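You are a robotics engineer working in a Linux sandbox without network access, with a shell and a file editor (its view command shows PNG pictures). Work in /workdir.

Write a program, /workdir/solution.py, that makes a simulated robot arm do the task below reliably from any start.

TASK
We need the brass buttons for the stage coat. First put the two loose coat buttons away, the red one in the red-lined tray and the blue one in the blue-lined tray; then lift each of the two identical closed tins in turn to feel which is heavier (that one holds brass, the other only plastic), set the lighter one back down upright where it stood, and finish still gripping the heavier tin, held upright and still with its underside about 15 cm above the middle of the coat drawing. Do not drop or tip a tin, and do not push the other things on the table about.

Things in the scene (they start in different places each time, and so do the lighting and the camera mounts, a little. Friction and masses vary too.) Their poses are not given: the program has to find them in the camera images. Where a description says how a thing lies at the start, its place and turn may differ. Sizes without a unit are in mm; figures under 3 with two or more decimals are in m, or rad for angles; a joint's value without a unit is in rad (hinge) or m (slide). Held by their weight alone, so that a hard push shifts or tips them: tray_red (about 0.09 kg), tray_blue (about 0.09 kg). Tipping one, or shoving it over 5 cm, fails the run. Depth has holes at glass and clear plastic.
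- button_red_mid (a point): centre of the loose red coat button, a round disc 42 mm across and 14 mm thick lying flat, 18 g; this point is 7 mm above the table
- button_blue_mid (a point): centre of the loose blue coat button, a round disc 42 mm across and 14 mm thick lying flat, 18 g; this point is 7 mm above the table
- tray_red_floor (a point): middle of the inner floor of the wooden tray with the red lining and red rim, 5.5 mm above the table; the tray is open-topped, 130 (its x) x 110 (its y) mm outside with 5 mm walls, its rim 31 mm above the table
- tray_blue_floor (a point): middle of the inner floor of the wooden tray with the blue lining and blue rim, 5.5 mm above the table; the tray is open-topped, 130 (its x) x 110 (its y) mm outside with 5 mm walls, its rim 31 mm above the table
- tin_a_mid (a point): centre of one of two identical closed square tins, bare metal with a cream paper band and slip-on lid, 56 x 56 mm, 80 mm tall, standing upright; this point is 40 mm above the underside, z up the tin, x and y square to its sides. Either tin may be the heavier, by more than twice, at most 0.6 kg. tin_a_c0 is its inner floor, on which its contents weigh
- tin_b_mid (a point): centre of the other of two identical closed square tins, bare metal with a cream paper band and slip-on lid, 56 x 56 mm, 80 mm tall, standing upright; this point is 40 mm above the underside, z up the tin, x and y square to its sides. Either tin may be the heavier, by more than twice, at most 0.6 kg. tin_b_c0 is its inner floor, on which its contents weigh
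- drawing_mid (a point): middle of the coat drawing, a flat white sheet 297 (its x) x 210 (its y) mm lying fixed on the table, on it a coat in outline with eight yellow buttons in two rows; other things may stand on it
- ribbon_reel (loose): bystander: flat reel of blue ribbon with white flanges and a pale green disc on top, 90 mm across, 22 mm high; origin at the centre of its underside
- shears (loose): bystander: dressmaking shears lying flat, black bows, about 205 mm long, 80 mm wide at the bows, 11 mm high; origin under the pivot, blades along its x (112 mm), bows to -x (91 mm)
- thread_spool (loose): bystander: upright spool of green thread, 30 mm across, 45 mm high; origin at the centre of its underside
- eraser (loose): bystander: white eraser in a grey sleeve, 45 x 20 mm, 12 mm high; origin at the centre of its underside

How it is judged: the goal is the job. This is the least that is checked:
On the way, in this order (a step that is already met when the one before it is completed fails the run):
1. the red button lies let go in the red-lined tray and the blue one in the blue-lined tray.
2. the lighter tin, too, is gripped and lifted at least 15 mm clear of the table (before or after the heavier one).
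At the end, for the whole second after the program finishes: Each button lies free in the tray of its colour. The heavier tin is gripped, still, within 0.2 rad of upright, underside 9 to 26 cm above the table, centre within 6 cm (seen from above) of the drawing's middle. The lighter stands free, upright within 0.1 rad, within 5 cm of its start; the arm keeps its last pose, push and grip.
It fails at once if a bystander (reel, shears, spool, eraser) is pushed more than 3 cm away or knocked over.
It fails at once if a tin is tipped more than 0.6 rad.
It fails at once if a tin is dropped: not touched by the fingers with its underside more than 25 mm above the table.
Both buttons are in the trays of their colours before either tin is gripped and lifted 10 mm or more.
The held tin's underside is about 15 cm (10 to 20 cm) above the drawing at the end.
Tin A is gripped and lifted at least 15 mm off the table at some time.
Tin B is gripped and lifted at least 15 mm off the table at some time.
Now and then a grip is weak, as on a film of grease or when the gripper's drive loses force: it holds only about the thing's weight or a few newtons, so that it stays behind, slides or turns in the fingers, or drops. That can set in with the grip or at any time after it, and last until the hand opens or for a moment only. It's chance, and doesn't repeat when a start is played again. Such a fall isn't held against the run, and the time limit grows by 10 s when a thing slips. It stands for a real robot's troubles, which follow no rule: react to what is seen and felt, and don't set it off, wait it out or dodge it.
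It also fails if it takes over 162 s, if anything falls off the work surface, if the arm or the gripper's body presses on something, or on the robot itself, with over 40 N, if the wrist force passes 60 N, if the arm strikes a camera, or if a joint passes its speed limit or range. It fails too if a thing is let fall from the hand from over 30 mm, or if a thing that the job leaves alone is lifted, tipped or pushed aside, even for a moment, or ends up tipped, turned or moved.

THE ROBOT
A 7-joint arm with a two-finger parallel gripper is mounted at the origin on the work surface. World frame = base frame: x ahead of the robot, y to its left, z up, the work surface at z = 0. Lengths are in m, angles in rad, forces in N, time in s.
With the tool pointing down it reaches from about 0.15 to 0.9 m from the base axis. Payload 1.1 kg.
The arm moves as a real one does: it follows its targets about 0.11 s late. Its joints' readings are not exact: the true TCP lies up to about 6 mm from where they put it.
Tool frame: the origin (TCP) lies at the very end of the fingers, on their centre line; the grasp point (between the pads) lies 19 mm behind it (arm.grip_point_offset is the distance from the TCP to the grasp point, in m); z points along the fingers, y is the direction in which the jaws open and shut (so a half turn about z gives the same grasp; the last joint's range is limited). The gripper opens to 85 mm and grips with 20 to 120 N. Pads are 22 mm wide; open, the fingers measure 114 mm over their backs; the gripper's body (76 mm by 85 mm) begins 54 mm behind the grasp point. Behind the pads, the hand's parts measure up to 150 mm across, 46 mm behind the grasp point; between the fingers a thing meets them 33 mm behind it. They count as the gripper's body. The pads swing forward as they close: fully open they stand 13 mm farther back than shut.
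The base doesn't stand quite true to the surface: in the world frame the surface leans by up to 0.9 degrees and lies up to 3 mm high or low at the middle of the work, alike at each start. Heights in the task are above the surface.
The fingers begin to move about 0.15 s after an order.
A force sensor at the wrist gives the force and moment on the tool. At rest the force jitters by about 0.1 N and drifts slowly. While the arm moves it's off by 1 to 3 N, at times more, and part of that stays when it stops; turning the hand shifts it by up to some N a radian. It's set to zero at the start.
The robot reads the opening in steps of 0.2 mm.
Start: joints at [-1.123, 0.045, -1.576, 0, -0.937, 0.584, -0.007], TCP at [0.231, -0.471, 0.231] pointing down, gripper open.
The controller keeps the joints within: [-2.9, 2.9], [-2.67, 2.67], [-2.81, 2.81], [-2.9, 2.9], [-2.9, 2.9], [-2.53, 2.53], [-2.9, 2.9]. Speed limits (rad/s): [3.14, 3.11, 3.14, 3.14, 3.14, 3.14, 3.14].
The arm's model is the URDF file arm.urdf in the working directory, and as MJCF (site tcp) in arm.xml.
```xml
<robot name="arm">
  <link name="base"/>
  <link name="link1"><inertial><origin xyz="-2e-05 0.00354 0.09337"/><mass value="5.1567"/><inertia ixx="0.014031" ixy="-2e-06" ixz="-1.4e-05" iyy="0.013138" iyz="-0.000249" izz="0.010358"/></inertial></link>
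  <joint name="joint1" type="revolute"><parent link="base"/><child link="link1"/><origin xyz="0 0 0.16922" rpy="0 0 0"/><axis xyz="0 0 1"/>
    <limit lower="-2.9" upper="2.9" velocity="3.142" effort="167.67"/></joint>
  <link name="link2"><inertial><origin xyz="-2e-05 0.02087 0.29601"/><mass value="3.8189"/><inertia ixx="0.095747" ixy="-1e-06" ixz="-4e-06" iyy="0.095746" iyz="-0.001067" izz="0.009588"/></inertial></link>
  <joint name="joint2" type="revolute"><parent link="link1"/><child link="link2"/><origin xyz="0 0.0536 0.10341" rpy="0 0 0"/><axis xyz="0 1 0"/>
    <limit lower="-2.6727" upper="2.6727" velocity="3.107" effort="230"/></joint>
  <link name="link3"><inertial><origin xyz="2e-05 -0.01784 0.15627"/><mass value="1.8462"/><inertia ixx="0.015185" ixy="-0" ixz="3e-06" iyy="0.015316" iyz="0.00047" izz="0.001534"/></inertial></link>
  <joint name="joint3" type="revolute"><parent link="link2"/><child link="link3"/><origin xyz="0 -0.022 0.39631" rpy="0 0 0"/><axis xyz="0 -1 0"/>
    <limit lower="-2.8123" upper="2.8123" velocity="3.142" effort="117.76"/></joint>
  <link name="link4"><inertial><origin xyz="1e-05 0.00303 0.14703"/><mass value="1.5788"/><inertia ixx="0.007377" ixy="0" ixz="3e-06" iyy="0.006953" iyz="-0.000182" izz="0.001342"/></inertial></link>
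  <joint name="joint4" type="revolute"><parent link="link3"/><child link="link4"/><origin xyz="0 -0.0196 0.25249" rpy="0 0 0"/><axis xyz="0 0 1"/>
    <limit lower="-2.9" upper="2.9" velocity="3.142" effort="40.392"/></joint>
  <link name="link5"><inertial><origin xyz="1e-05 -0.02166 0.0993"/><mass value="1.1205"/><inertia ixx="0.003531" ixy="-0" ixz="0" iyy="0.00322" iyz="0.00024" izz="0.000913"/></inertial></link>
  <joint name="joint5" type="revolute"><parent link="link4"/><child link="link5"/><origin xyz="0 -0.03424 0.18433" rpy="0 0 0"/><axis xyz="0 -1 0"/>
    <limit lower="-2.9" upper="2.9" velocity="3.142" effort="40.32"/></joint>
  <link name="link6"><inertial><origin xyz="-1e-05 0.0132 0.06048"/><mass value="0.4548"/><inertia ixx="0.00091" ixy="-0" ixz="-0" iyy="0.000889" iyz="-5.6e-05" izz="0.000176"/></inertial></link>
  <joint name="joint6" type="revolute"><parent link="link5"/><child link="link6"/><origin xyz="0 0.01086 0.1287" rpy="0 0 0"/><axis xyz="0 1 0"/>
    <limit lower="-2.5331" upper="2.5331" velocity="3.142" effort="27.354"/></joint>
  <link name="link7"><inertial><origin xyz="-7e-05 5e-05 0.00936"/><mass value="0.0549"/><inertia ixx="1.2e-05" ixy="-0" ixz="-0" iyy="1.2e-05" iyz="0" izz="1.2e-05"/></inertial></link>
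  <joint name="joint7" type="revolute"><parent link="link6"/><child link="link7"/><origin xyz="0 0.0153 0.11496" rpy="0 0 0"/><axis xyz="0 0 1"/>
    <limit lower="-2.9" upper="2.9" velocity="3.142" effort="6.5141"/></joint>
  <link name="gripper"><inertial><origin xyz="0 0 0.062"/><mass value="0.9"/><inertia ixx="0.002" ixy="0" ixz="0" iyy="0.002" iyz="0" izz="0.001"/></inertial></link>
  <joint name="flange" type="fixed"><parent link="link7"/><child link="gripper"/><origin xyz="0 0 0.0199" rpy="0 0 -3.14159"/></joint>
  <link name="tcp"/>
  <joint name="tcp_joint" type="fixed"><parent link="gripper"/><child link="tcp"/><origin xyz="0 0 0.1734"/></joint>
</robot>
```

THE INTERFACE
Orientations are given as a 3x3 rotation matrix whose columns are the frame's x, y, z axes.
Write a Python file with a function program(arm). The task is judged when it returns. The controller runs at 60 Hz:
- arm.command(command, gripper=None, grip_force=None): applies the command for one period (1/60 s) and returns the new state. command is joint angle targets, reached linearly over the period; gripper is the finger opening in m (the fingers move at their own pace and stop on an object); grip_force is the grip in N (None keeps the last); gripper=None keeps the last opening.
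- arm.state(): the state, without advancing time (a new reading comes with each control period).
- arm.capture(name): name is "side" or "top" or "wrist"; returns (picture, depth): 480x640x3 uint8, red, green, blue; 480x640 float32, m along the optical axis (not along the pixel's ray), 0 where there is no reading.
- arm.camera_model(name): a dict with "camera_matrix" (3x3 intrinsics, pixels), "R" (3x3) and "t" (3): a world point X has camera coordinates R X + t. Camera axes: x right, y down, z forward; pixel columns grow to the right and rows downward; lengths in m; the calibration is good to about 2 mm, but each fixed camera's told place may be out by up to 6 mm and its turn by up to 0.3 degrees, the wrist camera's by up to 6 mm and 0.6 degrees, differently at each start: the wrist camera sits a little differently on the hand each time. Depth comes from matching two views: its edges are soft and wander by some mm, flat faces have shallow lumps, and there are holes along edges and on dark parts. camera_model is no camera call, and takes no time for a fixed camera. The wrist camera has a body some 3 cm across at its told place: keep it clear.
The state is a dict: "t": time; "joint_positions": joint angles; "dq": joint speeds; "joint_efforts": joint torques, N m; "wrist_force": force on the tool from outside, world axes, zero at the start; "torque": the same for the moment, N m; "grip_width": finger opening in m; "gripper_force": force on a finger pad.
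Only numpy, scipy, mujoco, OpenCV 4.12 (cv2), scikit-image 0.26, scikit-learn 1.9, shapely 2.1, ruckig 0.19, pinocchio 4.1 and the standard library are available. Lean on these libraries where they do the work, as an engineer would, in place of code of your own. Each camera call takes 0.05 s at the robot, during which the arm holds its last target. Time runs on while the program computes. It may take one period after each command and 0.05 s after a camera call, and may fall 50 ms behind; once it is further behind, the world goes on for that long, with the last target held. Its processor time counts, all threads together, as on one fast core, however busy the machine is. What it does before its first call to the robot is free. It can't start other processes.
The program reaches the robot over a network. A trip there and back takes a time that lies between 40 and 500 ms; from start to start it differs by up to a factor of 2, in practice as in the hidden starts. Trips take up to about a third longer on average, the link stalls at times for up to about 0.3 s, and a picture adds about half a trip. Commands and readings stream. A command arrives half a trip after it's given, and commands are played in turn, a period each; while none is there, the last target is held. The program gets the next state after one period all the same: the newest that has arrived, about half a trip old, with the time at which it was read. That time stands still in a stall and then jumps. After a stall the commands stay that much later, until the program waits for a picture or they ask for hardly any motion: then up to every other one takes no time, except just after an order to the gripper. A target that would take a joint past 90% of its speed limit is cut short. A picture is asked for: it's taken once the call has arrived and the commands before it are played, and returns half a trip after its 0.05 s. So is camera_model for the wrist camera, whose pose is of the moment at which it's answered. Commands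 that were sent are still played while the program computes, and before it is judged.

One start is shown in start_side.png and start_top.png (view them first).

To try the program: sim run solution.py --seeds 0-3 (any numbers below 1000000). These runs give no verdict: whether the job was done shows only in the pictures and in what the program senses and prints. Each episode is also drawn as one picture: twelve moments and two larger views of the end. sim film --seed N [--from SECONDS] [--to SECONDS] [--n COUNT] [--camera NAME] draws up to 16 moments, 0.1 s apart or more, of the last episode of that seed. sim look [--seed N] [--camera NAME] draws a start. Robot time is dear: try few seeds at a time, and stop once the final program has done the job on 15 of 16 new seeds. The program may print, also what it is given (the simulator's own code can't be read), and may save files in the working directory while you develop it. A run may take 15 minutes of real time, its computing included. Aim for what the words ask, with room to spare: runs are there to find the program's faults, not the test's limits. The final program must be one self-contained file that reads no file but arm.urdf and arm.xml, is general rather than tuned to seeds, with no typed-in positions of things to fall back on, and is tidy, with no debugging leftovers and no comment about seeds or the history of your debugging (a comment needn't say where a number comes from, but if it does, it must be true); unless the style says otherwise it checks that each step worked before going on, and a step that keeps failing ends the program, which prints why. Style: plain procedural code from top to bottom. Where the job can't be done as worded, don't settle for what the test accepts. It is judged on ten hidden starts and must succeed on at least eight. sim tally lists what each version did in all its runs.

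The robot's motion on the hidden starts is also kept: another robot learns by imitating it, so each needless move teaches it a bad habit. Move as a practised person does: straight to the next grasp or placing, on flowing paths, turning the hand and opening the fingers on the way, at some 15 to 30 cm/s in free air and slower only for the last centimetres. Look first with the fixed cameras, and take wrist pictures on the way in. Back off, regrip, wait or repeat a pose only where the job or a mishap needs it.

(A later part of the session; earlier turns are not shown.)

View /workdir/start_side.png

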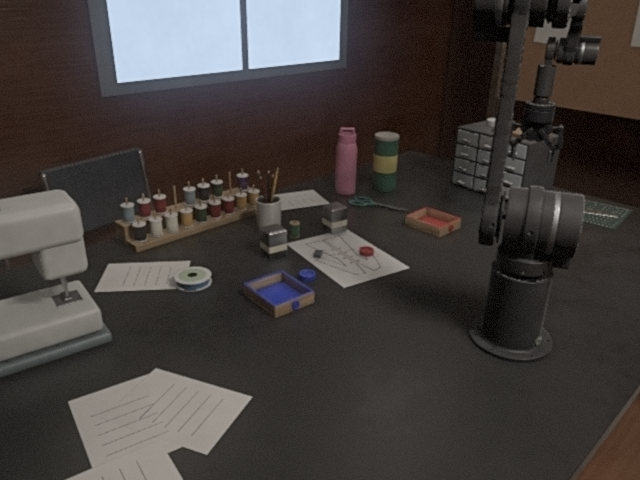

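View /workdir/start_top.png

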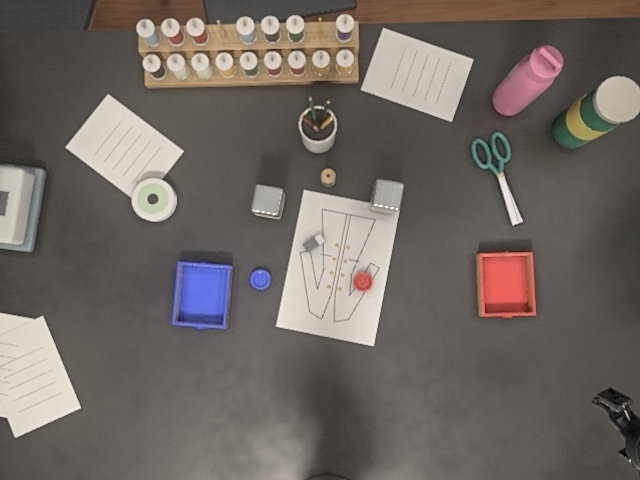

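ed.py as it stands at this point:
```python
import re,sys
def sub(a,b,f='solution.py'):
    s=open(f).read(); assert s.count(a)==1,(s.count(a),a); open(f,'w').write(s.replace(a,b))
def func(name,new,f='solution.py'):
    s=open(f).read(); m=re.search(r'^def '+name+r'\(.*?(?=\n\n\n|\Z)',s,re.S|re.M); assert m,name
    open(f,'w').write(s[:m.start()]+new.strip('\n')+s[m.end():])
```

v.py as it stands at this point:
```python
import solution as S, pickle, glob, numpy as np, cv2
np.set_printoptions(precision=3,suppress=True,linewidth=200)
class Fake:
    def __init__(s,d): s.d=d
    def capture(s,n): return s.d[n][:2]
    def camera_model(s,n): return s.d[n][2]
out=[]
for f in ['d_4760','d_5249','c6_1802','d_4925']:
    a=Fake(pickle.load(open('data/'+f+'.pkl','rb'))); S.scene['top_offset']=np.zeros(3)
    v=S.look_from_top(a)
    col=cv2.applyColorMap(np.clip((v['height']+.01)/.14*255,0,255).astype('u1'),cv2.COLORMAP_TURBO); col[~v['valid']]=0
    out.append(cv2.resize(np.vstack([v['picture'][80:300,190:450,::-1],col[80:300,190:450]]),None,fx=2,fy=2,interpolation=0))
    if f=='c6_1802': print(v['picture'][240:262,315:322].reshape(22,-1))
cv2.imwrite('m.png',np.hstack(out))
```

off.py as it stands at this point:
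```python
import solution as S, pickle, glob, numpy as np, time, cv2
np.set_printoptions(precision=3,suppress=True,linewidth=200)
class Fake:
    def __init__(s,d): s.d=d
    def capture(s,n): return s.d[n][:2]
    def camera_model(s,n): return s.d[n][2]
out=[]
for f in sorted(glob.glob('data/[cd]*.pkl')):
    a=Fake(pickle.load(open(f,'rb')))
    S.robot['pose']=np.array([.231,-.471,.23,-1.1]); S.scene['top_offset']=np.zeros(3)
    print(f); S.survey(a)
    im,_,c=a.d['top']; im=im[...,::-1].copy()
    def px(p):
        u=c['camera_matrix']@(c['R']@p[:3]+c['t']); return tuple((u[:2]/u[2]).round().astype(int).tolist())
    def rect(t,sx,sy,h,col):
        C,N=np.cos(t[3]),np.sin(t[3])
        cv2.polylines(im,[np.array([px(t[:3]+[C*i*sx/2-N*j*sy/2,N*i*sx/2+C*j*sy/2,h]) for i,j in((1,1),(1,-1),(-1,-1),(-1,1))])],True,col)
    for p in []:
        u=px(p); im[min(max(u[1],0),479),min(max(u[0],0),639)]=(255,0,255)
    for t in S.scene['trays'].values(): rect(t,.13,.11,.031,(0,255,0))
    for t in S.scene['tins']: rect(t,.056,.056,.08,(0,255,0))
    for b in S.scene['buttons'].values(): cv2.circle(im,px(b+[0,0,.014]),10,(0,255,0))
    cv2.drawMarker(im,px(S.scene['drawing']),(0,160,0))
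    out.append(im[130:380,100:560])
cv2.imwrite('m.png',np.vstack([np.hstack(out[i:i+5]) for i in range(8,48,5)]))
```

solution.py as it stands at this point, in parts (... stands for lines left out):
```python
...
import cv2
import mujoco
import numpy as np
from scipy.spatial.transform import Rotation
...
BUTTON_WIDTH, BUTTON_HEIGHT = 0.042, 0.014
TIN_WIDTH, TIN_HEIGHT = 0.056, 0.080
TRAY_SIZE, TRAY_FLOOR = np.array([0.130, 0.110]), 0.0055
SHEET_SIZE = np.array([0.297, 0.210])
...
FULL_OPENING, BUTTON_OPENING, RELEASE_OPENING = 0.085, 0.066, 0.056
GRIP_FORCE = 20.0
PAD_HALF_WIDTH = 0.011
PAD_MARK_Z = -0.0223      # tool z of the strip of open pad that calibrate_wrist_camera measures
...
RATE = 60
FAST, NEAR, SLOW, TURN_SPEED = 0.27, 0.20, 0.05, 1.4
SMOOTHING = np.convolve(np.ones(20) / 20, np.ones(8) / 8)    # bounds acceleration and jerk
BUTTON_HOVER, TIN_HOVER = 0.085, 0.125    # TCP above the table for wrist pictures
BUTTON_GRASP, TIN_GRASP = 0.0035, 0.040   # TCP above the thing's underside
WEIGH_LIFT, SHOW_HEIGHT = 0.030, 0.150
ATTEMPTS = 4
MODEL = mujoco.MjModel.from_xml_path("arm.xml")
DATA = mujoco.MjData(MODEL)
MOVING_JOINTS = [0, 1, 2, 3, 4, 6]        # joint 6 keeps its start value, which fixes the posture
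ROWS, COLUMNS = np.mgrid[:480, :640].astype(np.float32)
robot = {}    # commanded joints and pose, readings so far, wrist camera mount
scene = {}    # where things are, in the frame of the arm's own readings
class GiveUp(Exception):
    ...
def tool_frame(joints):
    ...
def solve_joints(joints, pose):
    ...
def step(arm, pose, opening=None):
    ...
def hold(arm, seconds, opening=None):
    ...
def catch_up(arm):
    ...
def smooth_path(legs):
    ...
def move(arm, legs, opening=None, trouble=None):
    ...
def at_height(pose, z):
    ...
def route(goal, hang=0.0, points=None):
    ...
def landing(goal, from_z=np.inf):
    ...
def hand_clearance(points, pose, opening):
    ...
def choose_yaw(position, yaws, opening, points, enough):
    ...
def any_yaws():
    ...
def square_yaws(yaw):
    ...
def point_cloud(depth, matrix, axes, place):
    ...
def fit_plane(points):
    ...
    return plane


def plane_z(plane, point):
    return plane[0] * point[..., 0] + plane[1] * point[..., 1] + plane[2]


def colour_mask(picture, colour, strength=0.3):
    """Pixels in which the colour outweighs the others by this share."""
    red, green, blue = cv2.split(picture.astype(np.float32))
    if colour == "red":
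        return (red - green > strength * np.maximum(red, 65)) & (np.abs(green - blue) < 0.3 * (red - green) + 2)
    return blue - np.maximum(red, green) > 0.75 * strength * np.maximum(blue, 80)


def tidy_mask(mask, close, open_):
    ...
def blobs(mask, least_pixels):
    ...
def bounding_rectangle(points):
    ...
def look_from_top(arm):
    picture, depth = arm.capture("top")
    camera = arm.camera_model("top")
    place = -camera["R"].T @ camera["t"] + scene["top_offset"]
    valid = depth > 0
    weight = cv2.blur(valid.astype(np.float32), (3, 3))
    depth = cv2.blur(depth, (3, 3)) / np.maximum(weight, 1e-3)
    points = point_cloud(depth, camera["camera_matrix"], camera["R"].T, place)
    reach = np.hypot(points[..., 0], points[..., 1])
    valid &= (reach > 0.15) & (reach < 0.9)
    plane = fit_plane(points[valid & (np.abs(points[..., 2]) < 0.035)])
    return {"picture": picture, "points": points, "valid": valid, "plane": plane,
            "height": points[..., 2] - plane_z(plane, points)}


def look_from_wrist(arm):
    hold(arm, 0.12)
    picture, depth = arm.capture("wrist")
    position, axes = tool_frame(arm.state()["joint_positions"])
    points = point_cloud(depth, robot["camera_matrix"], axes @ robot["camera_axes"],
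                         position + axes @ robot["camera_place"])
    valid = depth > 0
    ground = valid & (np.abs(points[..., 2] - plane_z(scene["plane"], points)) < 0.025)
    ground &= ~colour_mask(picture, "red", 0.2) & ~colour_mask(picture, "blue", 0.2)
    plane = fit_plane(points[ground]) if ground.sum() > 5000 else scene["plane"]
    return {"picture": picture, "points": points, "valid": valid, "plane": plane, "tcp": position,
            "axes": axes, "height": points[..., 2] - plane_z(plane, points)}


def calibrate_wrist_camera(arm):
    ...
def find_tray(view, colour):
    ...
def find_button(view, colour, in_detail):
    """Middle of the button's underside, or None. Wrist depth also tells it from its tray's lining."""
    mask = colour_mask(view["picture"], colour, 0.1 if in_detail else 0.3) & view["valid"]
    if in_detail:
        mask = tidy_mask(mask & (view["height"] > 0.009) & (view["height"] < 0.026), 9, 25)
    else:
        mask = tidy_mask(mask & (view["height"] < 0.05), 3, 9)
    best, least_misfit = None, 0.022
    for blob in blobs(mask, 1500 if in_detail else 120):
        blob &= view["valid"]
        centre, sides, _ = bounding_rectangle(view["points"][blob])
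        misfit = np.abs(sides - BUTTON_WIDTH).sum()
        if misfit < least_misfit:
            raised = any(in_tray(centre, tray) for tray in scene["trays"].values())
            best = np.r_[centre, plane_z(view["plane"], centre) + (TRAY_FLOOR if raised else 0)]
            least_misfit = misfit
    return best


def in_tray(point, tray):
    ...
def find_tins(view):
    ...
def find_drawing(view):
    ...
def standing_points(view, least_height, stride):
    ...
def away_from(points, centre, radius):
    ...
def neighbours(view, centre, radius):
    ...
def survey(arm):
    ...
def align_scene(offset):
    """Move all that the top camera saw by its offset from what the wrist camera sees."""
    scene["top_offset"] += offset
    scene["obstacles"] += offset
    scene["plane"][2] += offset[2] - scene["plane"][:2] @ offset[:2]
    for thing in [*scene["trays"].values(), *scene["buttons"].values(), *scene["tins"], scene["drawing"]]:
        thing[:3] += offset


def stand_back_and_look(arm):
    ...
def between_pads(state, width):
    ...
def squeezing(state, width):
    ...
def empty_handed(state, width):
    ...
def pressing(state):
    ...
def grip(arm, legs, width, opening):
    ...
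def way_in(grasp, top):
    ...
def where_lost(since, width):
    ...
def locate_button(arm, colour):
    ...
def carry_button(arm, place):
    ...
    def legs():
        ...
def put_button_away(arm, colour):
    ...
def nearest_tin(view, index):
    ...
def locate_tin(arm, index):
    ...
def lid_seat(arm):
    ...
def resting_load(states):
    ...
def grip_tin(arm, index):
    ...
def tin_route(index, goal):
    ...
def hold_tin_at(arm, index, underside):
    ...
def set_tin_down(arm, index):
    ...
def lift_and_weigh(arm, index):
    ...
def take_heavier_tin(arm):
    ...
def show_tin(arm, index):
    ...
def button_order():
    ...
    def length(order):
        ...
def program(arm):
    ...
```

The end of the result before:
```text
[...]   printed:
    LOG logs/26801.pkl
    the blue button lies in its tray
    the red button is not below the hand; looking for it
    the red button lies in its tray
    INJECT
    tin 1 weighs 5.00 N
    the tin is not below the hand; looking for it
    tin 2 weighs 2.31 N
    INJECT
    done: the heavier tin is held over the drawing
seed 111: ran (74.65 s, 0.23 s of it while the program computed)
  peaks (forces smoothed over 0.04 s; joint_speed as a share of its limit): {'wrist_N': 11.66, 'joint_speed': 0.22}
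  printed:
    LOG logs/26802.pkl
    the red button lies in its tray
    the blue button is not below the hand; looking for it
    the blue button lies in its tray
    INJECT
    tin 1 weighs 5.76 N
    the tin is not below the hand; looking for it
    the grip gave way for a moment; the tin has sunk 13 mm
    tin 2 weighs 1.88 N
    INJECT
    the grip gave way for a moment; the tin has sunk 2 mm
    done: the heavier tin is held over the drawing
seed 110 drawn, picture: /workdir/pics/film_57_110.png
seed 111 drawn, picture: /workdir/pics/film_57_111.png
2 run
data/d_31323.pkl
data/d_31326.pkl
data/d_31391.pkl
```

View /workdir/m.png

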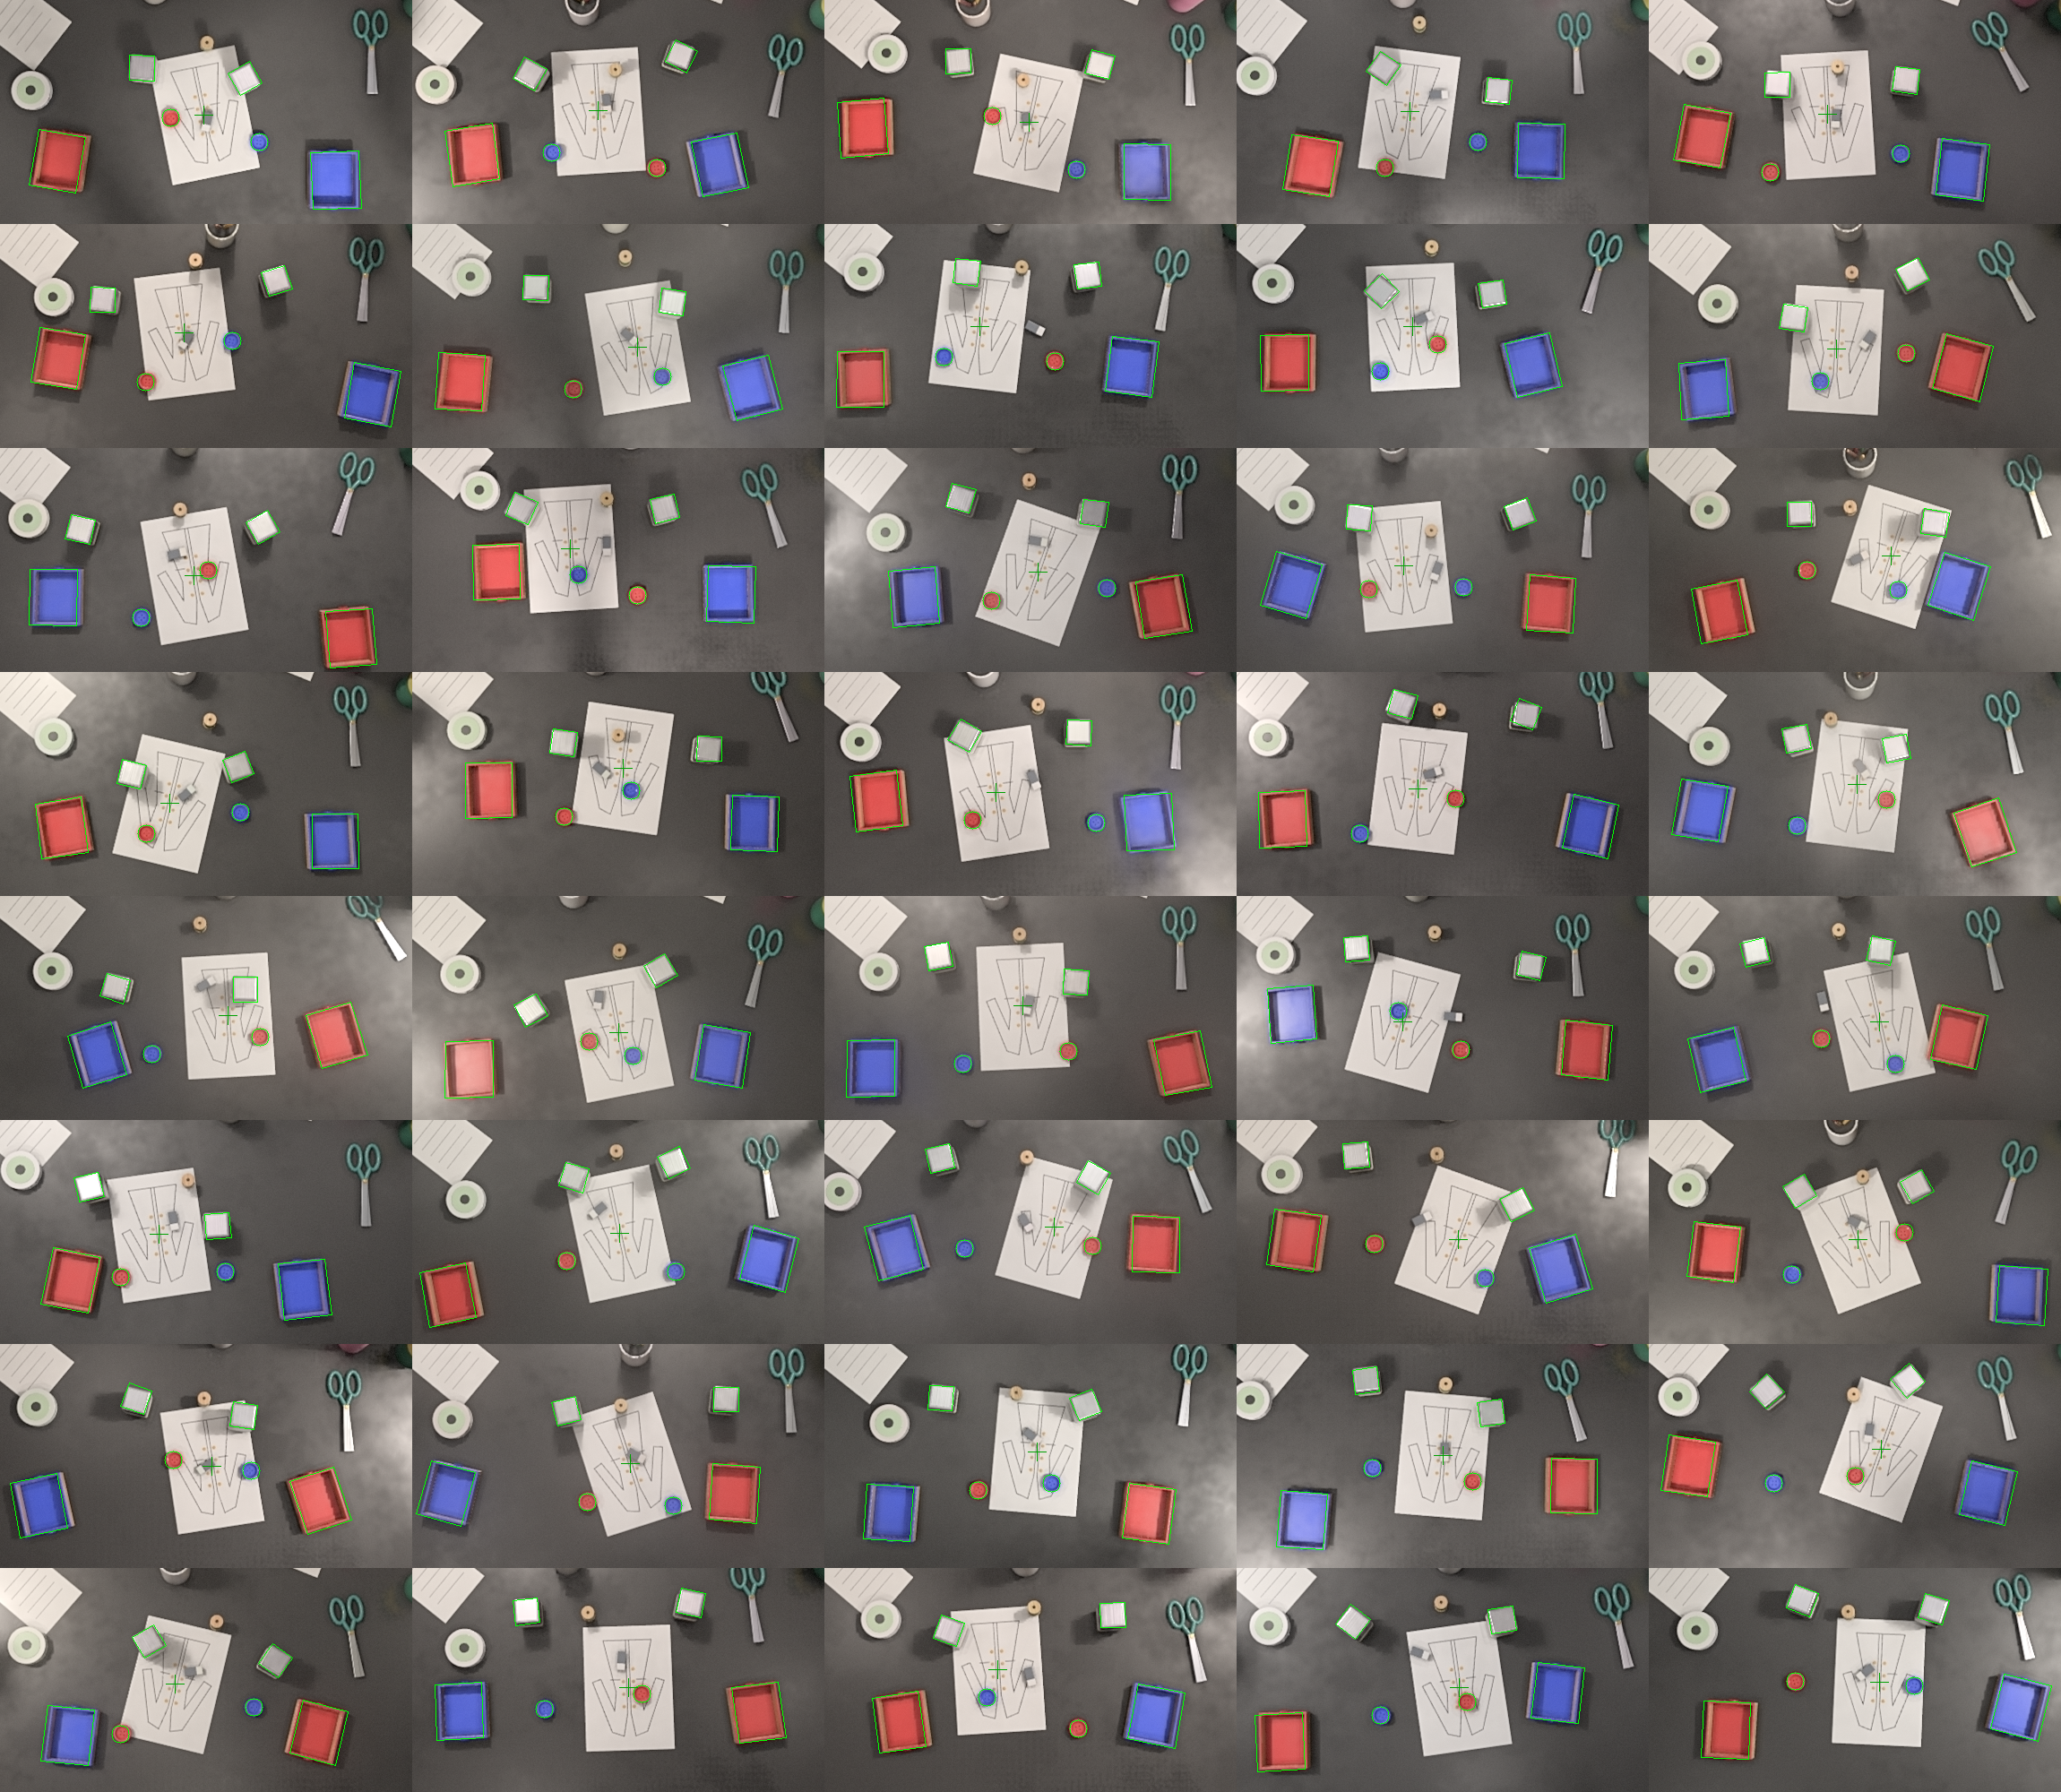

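```bash
cd /workdir; cat > e1.py <<'E'
from ed import *
sub('strength=0.3','strength=0.2'); sub('0.1 if in_detail else 0.3','0.1 if in_detail else 0.2')
sub('~colour_mask(picture, "red", 0.2) & ~colour_mask(picture, "blue", 0.2)','~colour_mask(picture, "red") & ~colour_mask(picture, "blue")')
E
cp solution.py prev.py; python e1.py; cat > v.py <<'E'
import solution as S, prev as P, pickle, glob, numpy as np
np.set_printoptions(precision=1,suppress=True,linewidth=200)
class Fake:
    def __init__(s,d): s.d=d
    def capture(s,n): return s.d[n][:2]
    def camera_model(s,n): return s.d[n][2]
D=[];M=[]
for f in sorted(glob.glob('data/[cd]*.pkl')):
    a=Fake(pickle.load(open(f,'rb')))
    for X in S,P: X.robot['pose']=np.array([.231,-.471,.23,-1.1]); X.scene['top_offset']=np.zeros(3); X.survey(a)
    D.append([np.linalg.norm(S.scene[k][c][:2]-P.scene[k][c][:2])*1e3 for k in('trays','buttons') for c in('red','blue')])
    v=S.look_from_top(a); r=[]
    for c in('red','blue'):
        for b in S.blobs(S.tidy_mask(S.colour_mask(v['picture'],c)&v['valid']&(v['height']<.05),3,9),120):
            ce,si,_=S.bounding_rectangle(v['points'][b&v['valid']])
            if np.linalg.norm(ce-S.scene['buttons'][c][:2])<.002: r+=list(si*1e3)
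        for b in S.blobs(S.tidy_mask(S.colour_mask(v['picture'],c)&v['valid']&(v['height']<.05),11,27),1500):
            ce,si,_=S.bounding_rectangle(v['points'][b&v['valid']])
            if np.linalg.norm(ce-S.scene['trays'][c][:2])<.002: r+=list(si*1e3)
    M.append(r)
print(np.max(D,0),np.min(M,0),np.max(M,0))
E
python v.py; cat solution.py
```

```text
[3.6 3.2 1.7 1.6] [ 40.5  40.2 144.9 121.1  38.3  38.1 141.6 112.7] [ 53.1  52.5 152.9 130.8  50.6  49.9 149.1 127.7]
"""Put two coat buttons in their trays, weigh two tins by hand, and hold the heavier over the drawing.

The top camera lays out the scene; the wrist camera, calibrated against the fingertips, measures
each thing from just above it. The link is too slow and the arm too stiff to feel for the table,
so heights come from the wrist camera. A pose is (x, y, z, yaw) of the TCP, tool pointing down.
"""
import cv2
import mujoco
import numpy as np
from scipy.spatial.transform import Rotation

cv2.setNumThreads(1)

# Things
BUTTON_WIDTH, BUTTON_HEIGHT = 0.042, 0.014
TIN_WIDTH, TIN_HEIGHT = 0.056, 0.080
TRAY_SIZE, TRAY_FLOOR = np.array([0.130, 0.110]), 0.0055
SHEET_SIZE = np.array([0.297, 0.210])

# Hand
FULL_OPENING, BUTTON_OPENING, RELEASE_OPENING = 0.085, 0.066, 0.056
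GRIP_FORCE = 20.0
PAD_HALF_WIDTH = 0.011
PAD_MARK_Z = -0.0223      # tool z of the strip of open pad that calibrate_wrist_camera measures

# Motion
RATE = 60
FAST, NEAR, SLOW, TURN_SPEED = 0.27, 0.20, 0.05, 1.4
SMOOTHING = np.convolve(np.ones(20) / 20, np.ones(8) / 8)    # bounds acceleration and jerk
BUTTON_HOVER, TIN_HOVER = 0.085, 0.125    # TCP above the table for wrist pictures
BUTTON_GRASP, TIN_GRASP = 0.0035, 0.040   # TCP above the thing's underside
WEIGH_LIFT, SHOW_HEIGHT = 0.030, 0.150
ATTEMPTS = 4

MODEL = mujoco.MjModel.from_xml_path("arm.xml")
DATA = mujoco.MjData(MODEL)
MOVING_JOINTS = [0, 1, 2, 3, 4, 6]        # joint 6 keeps its start value, which fixes the posture
ROWS, COLUMNS = np.mgrid[:480, :640].astype(np.float32)

robot = {}    # commanded joints and pose, readings so far, wrist camera mount
scene = {}    # where things are, in the frame of the arm's own readings


class GiveUp(Exception):
    """A step has failed for good."""


# ---------------------------------------------------------------- kinematics and motion

def tool_frame(joints):
    DATA.qpos[:] = joints
    mujoco.mj_kinematics(MODEL, DATA)
    return DATA.site_xpos[0].copy(), DATA.site_xmat[0].reshape(3, 3).copy()


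def solve_joints(joints, pose):
    """Newton steps from nearby joint angles to the pose."""
    c, s = np.cos(pose[3]), np.sin(pose[3])
    goal = np.array([[c, s, 0], [s, -c, 0], [0, 0, -1]])
    joints, jacobian = joints.copy(), np.zeros((6, 7))
    for _ in range(2):
        position, axes = tool_frame(joints)
        mujoco.mj_comPos(MODEL, DATA)
        mujoco.mj_jacSite(MODEL, DATA, jacobian[:3], jacobian[3:], 0)
        error = np.r_[pose[:3] - position, Rotation.from_matrix(goal @ axes.T).as_rotvec()]
        joints[MOVING_JOINTS] += np.linalg.solve(jacobian[:, MOVING_JOINTS], error)
    return joints


def step(arm, pose, opening=None):
    robot["joints"], robot["pose"] = solve_joints(robot["joints"], pose), np.array(pose)
    state = arm.command(robot["joints"], opening, None if opening is None else GRIP_FORCE)
    robot["states"].append(state)
    return state


def hold(arm, seconds, opening=None):
    step(arm, robot["pose"], opening)
    for _ in range(round(seconds * RATE) - 1):
        step(arm, robot["pose"])


def catch_up(arm):
    """Hold until the readings, which come late, show the arm where it was sent."""
    for _ in range(2 * RATE):
        position, _ = tool_frame(step(arm, robot["pose"])["joint_positions"])
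        if np.linalg.norm(position - robot["pose"][:3]) < 0.002:
            return


def smooth_path(legs):
    """One pose per period along straight legs of (pose, speed), filtered into one flowing motion."""
    corners = np.array([robot["pose"]] + [pose for pose, _ in legs])
    changes, speeds = np.diff(corners, axis=0), np.array([speed for _, speed in legs])
    durations = np.maximum(np.linalg.norm(changes[:, :3], axis=1) / speeds, np.abs(changes[:, 3]) / TURN_SPEED)
    arrivals = np.r_[0, np.cumsum(durations * RATE + 1e-6)]
    periods = np.arange(-len(SMOOTHING) + 1, np.ceil(arrivals[-1]) + len(SMOOTHING))
    return np.column_stack([np.convolve(np.interp(periods, arrivals, axis), SMOOTHING, "valid")
                            for axis in corners.T])


def move(arm, legs, opening=None, trouble=None):
    """Follow the legs, setting the opening once clear of the start. Brakes and returns False on trouble."""
    path = smooth_path(legs)
    place, pace, fine = 0.0, 1.0, True
    while place < len(path) - 1 and pace > 0:
        place = min(place + pace, len(path) - 1)
        i = min(int(place), len(path) - 2)
        pose = path[i] + (place - i) * (path[i + 1] - path[i])
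        if opening is not None and (abs(pose[2] - path[0, 2]) > 0.045 or i > len(path) / 2):
            state, opening = step(arm, pose, opening), None
        else:
            state = step(arm, pose)
        if trouble and trouble(state):
            fine = False
        if not fine:
            pace -= 1 / (0.3 * RATE)
    return fine


def at_height(pose, z):
    return np.array([pose[0], pose[1], z, pose[3]])


def route(goal, hang=0.0, points=None):
    """Legs up, across and down to the goal, clear of the points between; a load hangs below the TCP."""
    start, points = robot["pose"], scene["obstacles"] if points is None else points
    line = goal[:2] - start[:2]
    if np.linalg.norm(line) < 0.003 and abs(goal[3] - start[3]) < 0.05:
        return [(goal, NEAR)]
    along = np.clip((points[:, :2] - start[:2]) @ line / max(line @ line, 1e-9), 0, 1)
    near = np.linalg.norm(points[:, :2] - start[:2] - np.outer(along, line), axis=1) < 0.075
    clear = max(points[near, 2].max(initial=0.0) + 0.035, 0.075) + hang
    return [(at_height(start, max(start[2], clear)), FAST), (at_height(goal, max(goal[2], clear)), FAST),
            (goal, NEAR)]


def landing(goal, from_z=np.inf):
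    """Legs straight down to the goal, slow at the last."""
    return [(at_height(goal, min(goal[2] + 0.008, from_z)), NEAR), (goal, SLOW)]


def hand_clearance(points, pose, opening):
    """Least sideways gap between the hand at the pose and the points that reach up to its parts."""
    c, s = np.cos(pose[3]), np.sin(pose[3])
    local = (points - pose[:3]) @ np.array([[c, s, 0], [s, -c, 0], [0, 0, 1]])
    parts = [  # centre x, centre y, half x, half y, height of the underside above the TCP
        (0, 0, 0.012, opening / 2 + 0.015, 0.0), (0, 0, 0.020, opening / 2 + 0.024, 0.030),
        (0, 0, 0.020, 0.075, 0.050), (0, 0, 0.038, 0.043, 0.070),
        (*robot["camera_place"][:2], 0.022, 0.022, -robot["camera_place"][2] - 0.025)]
    gap = np.inf
    for x, y, half_x, half_y, underside in parts:
        beside = np.abs(local[local[:, 2] > underside - 0.004, :2] - [x, y]) - [half_x, half_y]
        gap = min(gap, np.where(beside.max(1) > 0, np.linalg.norm(np.maximum(beside, 0), axis=1),
                                beside.max(1)).min(initial=np.inf))
    return gap


def choose_yaw(position, yaws, opening, points, enough):
    """The yaw that gives the hand enough room for the least turn, within the last joint's range."""
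    points = points[np.linalg.norm(points[:, :2] - position[:2], axis=1) < 0.15]
    points[points[:, 2] > 0.105, 2] += 0.06    # depth misses the thin tips of tall things, such as pencils
    bearing = np.arctan2(position[1], position[0])
    yaws = [yaw for yaw in yaws if abs(yaw - bearing) < 2.5]
    return max(yaws, key=lambda yaw: min(hand_clearance(points, np.r_[position, yaw], opening), enough)
               - 0.004 * abs(yaw - robot["pose"][3]))


def any_yaws():
    return robot["pose"][3] + np.radians(np.arange(-180, 181, 15))


def square_yaws(yaw):
    return yaw + np.pi / 2 * np.arange(-4, 5)


# ---------------------------------------------------------------- seeing

def point_cloud(depth, matrix, axes, place):
    """Per-pixel points for a camera with these axes (columns) at this place."""
    rays = np.dstack([(COLUMNS - np.float32(matrix[0, 2])) / np.float32(matrix[0, 0]) * depth,
                      (ROWS - np.float32(matrix[1, 2])) / np.float32(matrix[1, 1]) * depth, depth])
    return cv2.transform(rays, np.c_[axes, place])


def fit_plane(points):
    """(a, b, c) of z = a x + b y + c through the bulk of the points."""
    points = points[::max(1, len(points) // 3000)].astype(float)
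    design = np.c_[points[:, :2], np.ones(len(points))]
    residual = points[:, 2] - np.median(points[:, 2])
    for _ in range(6):
        keep = np.abs(residual) <= 3 * np.median(np.abs(residual))
        plane = np.linalg.lstsq(design[keep], points[keep, 2], rcond=None)[0]
        residual = points[:, 2] - design @ plane
    return plane


def plane_z(plane, point):
    return plane[0] * point[..., 0] + plane[1] * point[..., 1] + plane[2]


def colour_mask(picture, colour, strength=0.2):
    """Pixels in which the colour outweighs the others by this share."""
    red, green, blue = cv2.split(picture.astype(np.float32))
    if colour == "red":
        return (red - green > strength * np.maximum(red, 65)) & (np.abs(green - blue) < 0.3 * (red - green) + 2)
    return blue - np.maximum(red, green) > 0.75 * strength * np.maximum(blue, 80)


def tidy_mask(mask, close, open_):
    """Fill gaps narrower than `close` pixels, then drop parts narrower than `open_`."""
    mask = mask.astype(np.uint8)
    for operation, size in ((cv2.MORPH_CLOSE, close), (cv2.MORPH_OPEN, open_)):
        mask = cv2.morphologyEx(mask, operation, cv2.getStructuringElement(cv2.MORPH_ELLIPSE, (size, size)))
    return mask > 0


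def blobs(mask, least_pixels):
    _, labels, stats, _ = cv2.connectedComponentsWithStats(mask.astype(np.uint8))
    return [labels == i for i in range(1, len(stats)) if stats[i, cv2.CC_STAT_AREA] >= least_pixels]


def bounding_rectangle(points):
    """Centre, sides (longer first) and yaw of the longer side of the points seen from above."""
    centre, sides, angle = cv2.minAreaRect(points[:, :2].astype(np.float32) * 1000)
    yaw = np.radians(angle) + (np.pi / 2 if sides[1] > sides[0] else 0)
    return np.array(centre) / 1000, np.sort(sides)[::-1] / 1000, (yaw + np.pi / 2) % np.pi - np.pi / 2


def look_from_top(arm):
    picture, depth = arm.capture("top")
    camera = arm.camera_model("top")
    place = -camera["R"].T @ camera["t"] + scene["top_offset"]
    valid = depth > 0
    weight = cv2.blur(valid.astype(np.float32), (3, 3))
    depth = cv2.blur(depth, (3, 3)) / np.maximum(weight, 1e-3)
    points = point_cloud(depth, camera["camera_matrix"], camera["R"].T, place)
    reach = np.hypot(points[..., 0], points[..., 1])
    valid &= (reach > 0.15) & (reach < 0.9)
    plane = fit_plane(points[valid & (np.abs(points[..., 2]) < 0.035)])
    return {"picture": picture, "points": points, "valid": valid, "plane": plane,
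            "height": points[..., 2] - plane_z(plane, points)}


def look_from_wrist(arm):
    hold(arm, 0.12)
    picture, depth = arm.capture("wrist")
    position, axes = tool_frame(arm.state()["joint_positions"])
    points = point_cloud(depth, robot["camera_matrix"], axes @ robot["camera_axes"],
                         position + axes @ robot["camera_place"])
    valid = depth > 0
    ground = valid & (np.abs(points[..., 2] - plane_z(scene["plane"], points)) < 0.025)
    ground &= ~colour_mask(picture, "red") & ~colour_mask(picture, "blue")
    plane = fit_plane(points[ground]) if ground.sum() > 5000 else scene["plane"]
    return {"picture": picture, "points": points, "valid": valid, "plane": plane, "tcp": position,
            "axes": axes, "height": points[..., 2] - plane_z(plane, points)}


def calibrate_wrist_camera(arm):
    """Read the camera's told mount, then shift it so that the open pads appear where they are."""
    camera = arm.camera_model("wrist")
    _, depth = arm.capture("wrist")
    position, axes = tool_frame(arm.state()["joint_positions"])
    robot["camera_matrix"], robot["camera_axes"] = camera["camera_matrix"], axes.T @ camera["R"].T
    place = axes.T @ (-camera["R"].T @ camera["t"] - position)
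    x, y, z = cv2.split(point_cloud(depth, robot["camera_matrix"], robot["camera_axes"], place))
    seen = []
    for side in (-1, 1):
        pad = (depth > 0) & (z < 0) & (z > -0.05) & (np.abs(side * y - 0.045) < 0.02)
        rows = np.flatnonzero(pad.sum(axis=1) >= 12)
        if len(rows) < 30:
            raise GiveUp("the wrist camera does not see the fingers")
        mark_z = np.median(z[pad & (ROWS >= rows[0] + 4) & (ROWS < rows[0] + 13)])
        middle = pad & (np.abs(z - mark_z + 0.006) < 0.010)
        seen.append([np.percentile(x[middle], 88), side * np.percentile(side * y[middle], 20), mark_z])
    robot["camera_place"] = place + [PAD_HALF_WIDTH, 0, PAD_MARK_Z] - np.mean(seen, axis=0)


def find_tray(view, colour):
    mask = colour_mask(view["picture"], colour) & view["valid"] & (view["height"] < 0.05)
    for blob in blobs(tidy_mask(mask, 11, 27), 1500):
        centre, sides, yaw = bounding_rectangle(view["points"][blob & view["valid"]])
        if np.abs(sides - TRAY_SIZE).max() < 0.025:
            return np.r_[centre, plane_z(view["plane"], centre), yaw]
    raise GiveUp(f"the {colour} tray is not to be seen")


def find_button(view, colour, in_detail):
    """Middle of the button's underside, or None. Wrist depth also tells it from its tray's lining."""
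    mask = colour_mask(view["picture"], colour, 0.1 if in_detail else 0.2) & view["valid"]
    if in_detail:
        mask = tidy_mask(mask & (view["height"] > 0.009) & (view["height"] < 0.026), 9, 25)
    else:
        mask = tidy_mask(mask & (view["height"] < 0.05), 3, 9)
    best, least_misfit = None, 0.022
    for blob in blobs(mask, 1500 if in_detail else 120):
        blob &= view["valid"]
        centre, sides, _ = bounding_rectangle(view["points"][blob])
        misfit = np.abs(sides - BUTTON_WIDTH).sum()
        if misfit < least_misfit:
            raised = any(in_tray(centre, tray) for tray in scene["trays"].values())
            best = np.r_[centre, plane_z(view["plane"], centre) + (TRAY_FLOOR if raised else 0)]
            least_misfit = misfit
    return best


def in_tray(point, tray):
    c, s = np.cos(tray[3]), np.sin(tray[3])
    return bool(np.all(np.abs(np.array([[c, s], [-s, c]]) @ (point[:2] - tray[:2])) < TRAY_SIZE / 2 - 0.012))


def find_tins(view):
    """(x, y, z of the underside, yaw) of each upright tin, best fit first."""
    found = []
    for blob in blobs(tidy_mask(view["valid"] & (view["height"] > 0.055) & (view["height"] < 0.105), 3, 7), 350):
        blob &= view["valid"]
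        top = np.percentile(view["height"][blob], 90)
        lid = blob & (view["height"] > top - 0.018)
        centre, sides, yaw = bounding_rectangle(view["points"][lid])
        tint = np.median(view["picture"][lid], axis=0)
        misfit = np.abs(sides - TIN_WIDTH).sum() + 2 * abs(top - TIN_HEIGHT)
        if misfit < 0.04 and abs(top - TIN_HEIGHT) < 0.012 and np.ptp(tint) < 0.25 * tint.max():
            found.append((misfit, np.r_[centre, plane_z(view["plane"], centre), yaw]))
    return [tin for _, tin in sorted(found, key=lambda item: item[0])]
< truncated lines 326-346 >
def standing_points(view, least_height, stride):
    """Points on things that stand on the table, thinned out."""
    mask = view["valid"] & (view["height"] > least_height) & (view["height"] < 0.30)
    mask = cv2.erode(mask.astype(np.uint8), np.ones((2, 2))) > 0
    return view["points"][::stride, ::stride][mask[::stride, ::stride]].astype(float)


def away_from(points, centre, radius):
    return points[np.linalg.norm(points[:, :2] - centre[:2], axis=1) > radius]


def neighbours(view, centre, radius):
    """Points round a thing: what the wrist camera sees, less the fingers, and tall things seen from the top."""
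    hand = cv2.dilate((view["valid"] & (view["points"][..., 2] > view["tcp"][2] - 0.005)).astype(np.uint8),
                      np.ones((31, 31))) > 0
    tall = scene["obstacles"][scene["obstacles"][:, 2] > plane_z(scene["plane"], centre) + 0.025]
    return np.vstack([away_from(standing_points({**view, "valid": view["valid"] & ~hand}, 0.008, 4), centre, radius),
                      away_from(tall, centre, radius + 0.005)])


def survey(arm):
    """Lay out the scene from the top camera, with the arm at its start pose."""
    view = look_from_top(arm)
    scene["plane"] = view["plane"]
    scene["obstacles"] = away_from(standing_points(view, 0.009, 2), robot["pose"], 0.14)
    scene["trays"] = {colour: find_tray(view, colour) for colour in ("red", "blue")}
    scene["buttons"] = {colour: find_button(view, colour, False) for colour in ("red", "blue")}
    scene["tins"] = find_tins(view)[:2]
    scene["drawing"] = find_drawing(view)
    if len(scene["tins"]) < 2 or any(button is None for button in scene["buttons"].values()):
        raise GiveUp("two tins and two buttons are not to be seen")


def align_scene(offset):
    """Move all that the top camera saw by its offset from what the wrist camera sees."""
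    scene["top_offset"] += offset
    scene["obstacles"] += offset
    scene["plane"][2] += offset[2] - scene["plane"][:2] @ offset[:2]
    for thing in [*scene["trays"].values(), *scene["buttons"].values(), *scene["tins"], scene["drawing"]]:
        thing[:3] += offset


def stand_back_and_look(arm):
    """Take the arm out of the top camera's way and look at the whole table."""
    move(arm, route(robot["start_pose"]), FULL_OPENING)
    hold(arm, 0.12)
    return look_from_top(arm)


# ---------------------------------------------------------------- gripping

def between_pads(state, width):
    return abs(state["grip_width"] - width) < 0.008


def squeezing(state, width):
    return between_pads(state, width) and state["gripper_force"] > 0.7 * GRIP_FORCE


def empty_handed(state, width):
    return state["grip_width"] < width - 0.010 and state["gripper_force"] < 2


def pressing(state):
    return state["wrist_force"][2] > 12


def grip(arm, legs, width, opening):
    """Move in along the legs and close on a thing of this width. Opens again if that fails."""
    if not move(arm, legs, opening, pressing):
        return False
    hold(arm, 0.3, 0.0)
    for _ in range(round(1.3 * RATE)):
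        if squeezing(step(arm, robot["pose"]), width):
            return True
    hold(arm, 0.45, opening)
    return False


def way_in(grasp, top):
    """Legs to a grasp: straight down past the thing's top if the hand is above it, else over and down."""
    offset = grasp - robot["pose"]
    if np.linalg.norm(offset[:2]) < 0.001 and abs(offset[3]) < 0.01:
        return landing(grasp, robot["pose"][2])
    if np.linalg.norm(offset[:2]) < 0.025 and abs(offset[3]) < 0.35 and robot["pose"][2] > top + 0.02:
        return [(at_height(grasp, top + 0.02), NEAR)] + landing(grasp)
    return route(at_height(grasp, top + 0.045)) + landing(grasp)


def where_lost(since, width):
    """The spot on the table below the hand when it last held the thing."""
    states = robot["states"][since:]
    held = [state for state in states if between_pads(state, width)] or states[:1]
    position, _ = tool_frame(held[-1]["joint_positions"])
    return np.r_[position[:2], plane_z(scene["plane"], position)]


# ---------------------------------------------------------------- buttons

def locate_button(arm, colour):
    """Go above the button and measure it. Returns the wrist camera's view."""
    for _ in range(ATTEMPTS):
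        spot = scene["buttons"][colour]
        yaw = choose_yaw(spot + [0, 0, BUTTON_GRASP], any_yaws(), BUTTON_OPENING,
                         away_from(scene["obstacles"], spot, 0.036), 0.018)
        move(arm, route(np.r_[spot + [0, 0, BUTTON_HOVER], yaw]), BUTTON_OPENING)
        view = look_from_wrist(arm)
        button = find_button(view, colour, True)
        if button is not None:
            if not scene["top_offset"].any():
                align_scene(button - spot)
            scene["buttons"][colour] = button
            return view
        print(f"the {colour} button is not below the hand; looking for it")
        button = find_button(stand_back_and_look(arm), colour, False)
        scene["buttons"][colour] = scene["trays"][colour][:3].copy() if button is None else button
    raise GiveUp(f"the {colour} button is not to be found")


def carry_button(arm, place):
    """Carry the button to its place. If the grip goes slack, stop and feel whether it is still there."""
    def legs():
        if np.linalg.norm(place[:2] - robot["pose"][:2]) < 0.003:
            return landing(place, robot["pose"][2])
        return route(at_height(place, place[2] + 0.04), BUTTON_GRASP) + landing(place)

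    if move(arm, legs(), trouble=lambda state: state["gripper_force"] < 4):
        return True
    catch_up(arm)
    return (not empty_handed(arm.state(), BUTTON_WIDTH)
            and move(arm, legs(), trouble=lambda state: empty_handed(state, BUTTON_WIDTH)))


def put_button_away(arm, colour):
    tray = scene["trays"][colour]
    for _ in range(ATTEMPTS):
        view = locate_button(arm, colour)
        button = scene["buttons"][colour]
        if in_tray(button, tray):
            return

        grasp = button + [0, 0, BUTTON_GRASP]
        grasp = np.r_[grasp, choose_yaw(grasp, any_yaws(), BUTTON_OPENING, neighbours(view, button, 0.028), 0.004)]
        if not grip(arm, way_in(grasp, button[2] + BUTTON_HEIGHT), BUTTON_WIDTH, BUTTON_OPENING):
            print(f"no firm grip on the {colour} button")
            continue

        # The jaws open roughly along the tray's length, where there is most room.
        place = tray[:3] + [0, 0, TRAY_FLOOR + BUTTON_GRASP + 0.004]
        lengthwise = [yaw for yaw in any_yaws() if abs(np.sin(yaw - tray[3])) > 0.75]
        place = np.r_[place, choose_yaw(place, lengthwise, RELEASE_OPENING,
                                        away_from(scene["obstacles"], tray, 0.085), 0.015)]
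        carried_from, button = len(robot["states"]), None
        if carry_button(arm, place):
            hold(arm, 0.15, RELEASE_OPENING)
            button = find_button(look_from_wrist(arm), colour, True)
            if button is not None and in_tray(button, tray):
                return
        print(f"the {colour} button did not arrive in its tray")
        scene["buttons"][colour] = where_lost(carried_from, BUTTON_WIDTH) if button is None else button
    raise GiveUp(f"the {colour} button could not be put in its tray")


# ---------------------------------------------------------------- tins

def nearest_tin(view, index):
    """The tin in view that is nearest to where this one was, unless it is the other one."""
    tins = [tin for tin in find_tins(view) if np.linalg.norm(tin[:2] - scene["tins"][1 - index][:2]) > 0.04]
    return min(tins, key=lambda tin: np.linalg.norm(tin[:2] - scene["tins"][index][:2]), default=None)


def locate_tin(arm, index):
    """Go above the tin, measure it and choose the grasp."""
    for _ in range(ATTEMPTS):
        tin = scene["tins"][index]
        yaw = choose_yaw(tin[:3] + [0, 0, TIN_GRASP], square_yaws(tin[3]), FULL_OPENING,
                         away_from(scene["obstacles"], tin, 0.055), 0.018)
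        move(arm, route(np.r_[tin[:3] + [0, 0, TIN_HOVER], yaw]), FULL_OPENING)
        view = look_from_wrist(arm)
        tin = nearest_tin(view, index)
        if tin is not None:
            grasp = tin[:3] + [0, 0, TIN_GRASP]
            yaw = choose_yaw(grasp, square_yaws(tin[3]), FULL_OPENING, neighbours(view, tin, 0.050), 0.006)
            scene["tins"][index], scene["grasps"][index] = tin, np.r_[grasp, yaw]
            return
        print("the tin is not below the hand; looking for it")
        tin = nearest_tin(stand_back_and_look(arm), index)
        if tin is None:
            break
        scene["tins"][index] = tin
    raise GiveUp("a tin is no longer standing upright on the table")


def lid_seat(arm):
    """How far the lid between the fingers is below its place in a fresh grasp, and its tilt."""
    view = look_from_wrist(arm)
    local = (view["points"][::2, ::2][view["valid"][::2, ::2]] - view["tcp"]) @ view["axes"]
    lid = local[(np.abs(local[:, :2]).max(axis=1) < 0.017) & (np.abs(local[:, 2] + 0.02) < 0.03)]
    if len(lid) < 300:
        return TIN_HEIGHT - TIN_GRASP, 0.0
    plane = fit_plane(lid)
    return plane[2] + TIN_HEIGHT - TIN_GRASP, np.arctan(np.hypot(plane[0], plane[1]))


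def resting_load(states):
    """Upward force on the tool in the readings taken with the arm at rest."""
    speeds = np.array([np.abs(state["dq"]).max() for state in states])
    loads = np.array([state["wrist_force"][2] for state in states])
    return np.median(loads[speeds <= max(0.015, np.percentile(speeds, 10))])


def grip_tin(arm, index):
    """Grip the tin. Returns the wrist's load with the hand still empty."""
    for _ in range(ATTEMPTS):
        if scene["grasps"][index] is None:
            locate_tin(arm, index)
        grasp, since = scene["grasps"][index], len(robot["states"])
        if grip(arm, way_in(grasp, grasp[2] - TIN_GRASP + TIN_HEIGHT), TIN_WIDTH, FULL_OPENING):
            robot["seat"], robot["gripped_at"] = (0.0, 0.0), len(robot["states"]) - 1
            return resting_load([state for state in robot["states"][since:] if state["grip_width"] > 0.075])
        print("no firm grip on the tin")
        scene["grasps"][index] = None
    raise GiveUp("a tin could not be gripped")


def tin_route(index, goal):
    """Legs that keep the held tin's underside clear of the other things."""
    return route(goal, TIN_GRASP + robot["seat"][0], away_from(scene["obstacles"], scene["tins"][index], 0.055))


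def hold_tin_at(arm, index, underside):
    """Bring the tin's underside to a point, making up for a short slide. False if the grip is unsound."""
    for _ in range(3):
        sunk_before = max(robot["seat"][0], 0.0)
        goal = np.r_[underside + [0, 0, TIN_GRASP + sunk_before], robot["pose"][3]]
        arrived = move(arm, tin_route(index, goal), trouble=lambda state: not squeezing(state, TIN_WIDTH))
        robot["seat"] = sunk, tilt = lid_seat(arm)
        if sunk > 0.018 or tilt > 0.08 or not squeezing(arm.state(), TIN_WIDTH):
            break
        if arrived and sunk - sunk_before < 0.004:
            return True
        print(f"the grip gave way for a moment; the tin has sunk {1000 * sunk:.0f} mm")
    print("the tin is slipping")
    return False


def set_tin_down(arm, index):
    """Lower the tin onto the spot it was lifted from, allowing for how it sits, and see that it stands."""
    grasp, (sunk, tilt) = scene["grasps"][index], robot["seat"]
    goal = grasp + [0, 0, 0.001 + max(sunk, 0.0) + TIN_WIDTH / 2 * np.sin(tilt), 0]
    if np.linalg.norm(goal[:2] - robot["pose"][:2]) > 0.003:
        legs = tin_route(index, at_height(goal, goal[2] + 0.04)) + landing(goal)
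    else:
        legs = landing(at_height(goal, min(goal[2], robot["pose"][2])), robot["pose"][2])
    if between_pads(arm.state(), TIN_WIDTH) and move(arm, legs, trouble=lambda state: empty_handed(state, TIN_WIDTH)):
        hold(arm, 0.25, FULL_OPENING)
        sunk, tilt = lid_seat(arm)
        if abs(robot["pose"][2] - sunk - grasp[2]) < 0.005 and tilt < 0.06:
            return
    else:
        print("the tin slipped out")
        scene["tins"][index][:3] = where_lost(robot["gripped_at"], TIN_WIDTH)
    locate_tin(arm, index)


def lift_and_weigh(arm, index):
    """Lift the tin clear of the table and return its weight."""
    for _ in range(ATTEMPTS):
        empty = grip_tin(arm, index)
        if hold_tin_at(arm, index, scene["tins"][index][:3] + [0, 0, WEIGH_LIFT]):
            hold(arm, 0.2)
            if squeezing(arm.state(), TIN_WIDTH):
                return empty - resting_load(robot["states"][-RATE // 5:])
        set_tin_down(arm, index)
    raise GiveUp("a tin could not be lifted")


def take_heavier_tin(arm):
    """Weigh the tins in turn, ending with the heavier in the hand. Returns which that is."""
    weights, index = [None, None], 0
    for _ in range(ATTEMPTS):
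        weights[index] = lift_and_weigh(arm, index)
        print(f"tin {index + 1} weighs {weights[index]:.2f} N")
        decided = None not in weights and max(weights) > 1.5 * min(weights)
        if decided and weights[index] == max(weights):
            return index
        set_tin_down(arm, index)
        index = 1 - index
        if decided:
            grip_tin(arm, index)
            return index
    raise GiveUp("the tins feel equally heavy")


def show_tin(arm, index):
    """Carry the gripped tin over the drawing; if it slips, set it down and grip it afresh."""
    for _ in range(ATTEMPTS):
        if hold_tin_at(arm, index, scene["drawing"] + [0, 0, SHOW_HEIGHT]):
            return
        set_tin_down(arm, index)
        grip_tin(arm, index)
    raise GiveUp("the heavier tin could not be held over the drawing")


# ---------------------------------------------------------------- the job

def button_order():
    """The order of the colours with the shorter way."""
    def length(order):
        stops = [robot["pose"]] + [scene[kind][colour] for colour in order for kind in ("buttons", "trays")]
        return sum(np.linalg.norm(a[:2] - b[:2]) for a, b in zip(stops, stops[1:]))
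    return min(("red", "blue"), ("blue", "red"), key=length)


def program(arm):
    state = arm.state()
    position, axes = tool_frame(state["joint_positions"])
    start = np.r_[position, np.arctan2(axes[1, 0], axes[0, 0])]
    robot.update(joints=np.array(state["joint_positions"]), pose=start, start_pose=start, states=[state])
    scene.update(top_offset=np.zeros(3), grasps=[None, None])
    try:
        survey(arm)
        calibrate_wrist_camera(arm)
        for colour in button_order():
            put_button_away(arm, colour)
            print(f"the {colour} button lies in its tray")
        scene["tins"].sort(key=lambda tin: np.linalg.norm(tin[:2] - robot["pose"][:2]))
        show_tin(arm, take_heavier_tin(arm))
        print("done: the heavier tin is held over the drawing")
    except GiveUp as reason:
        print(f"stopped: {reason}")
```

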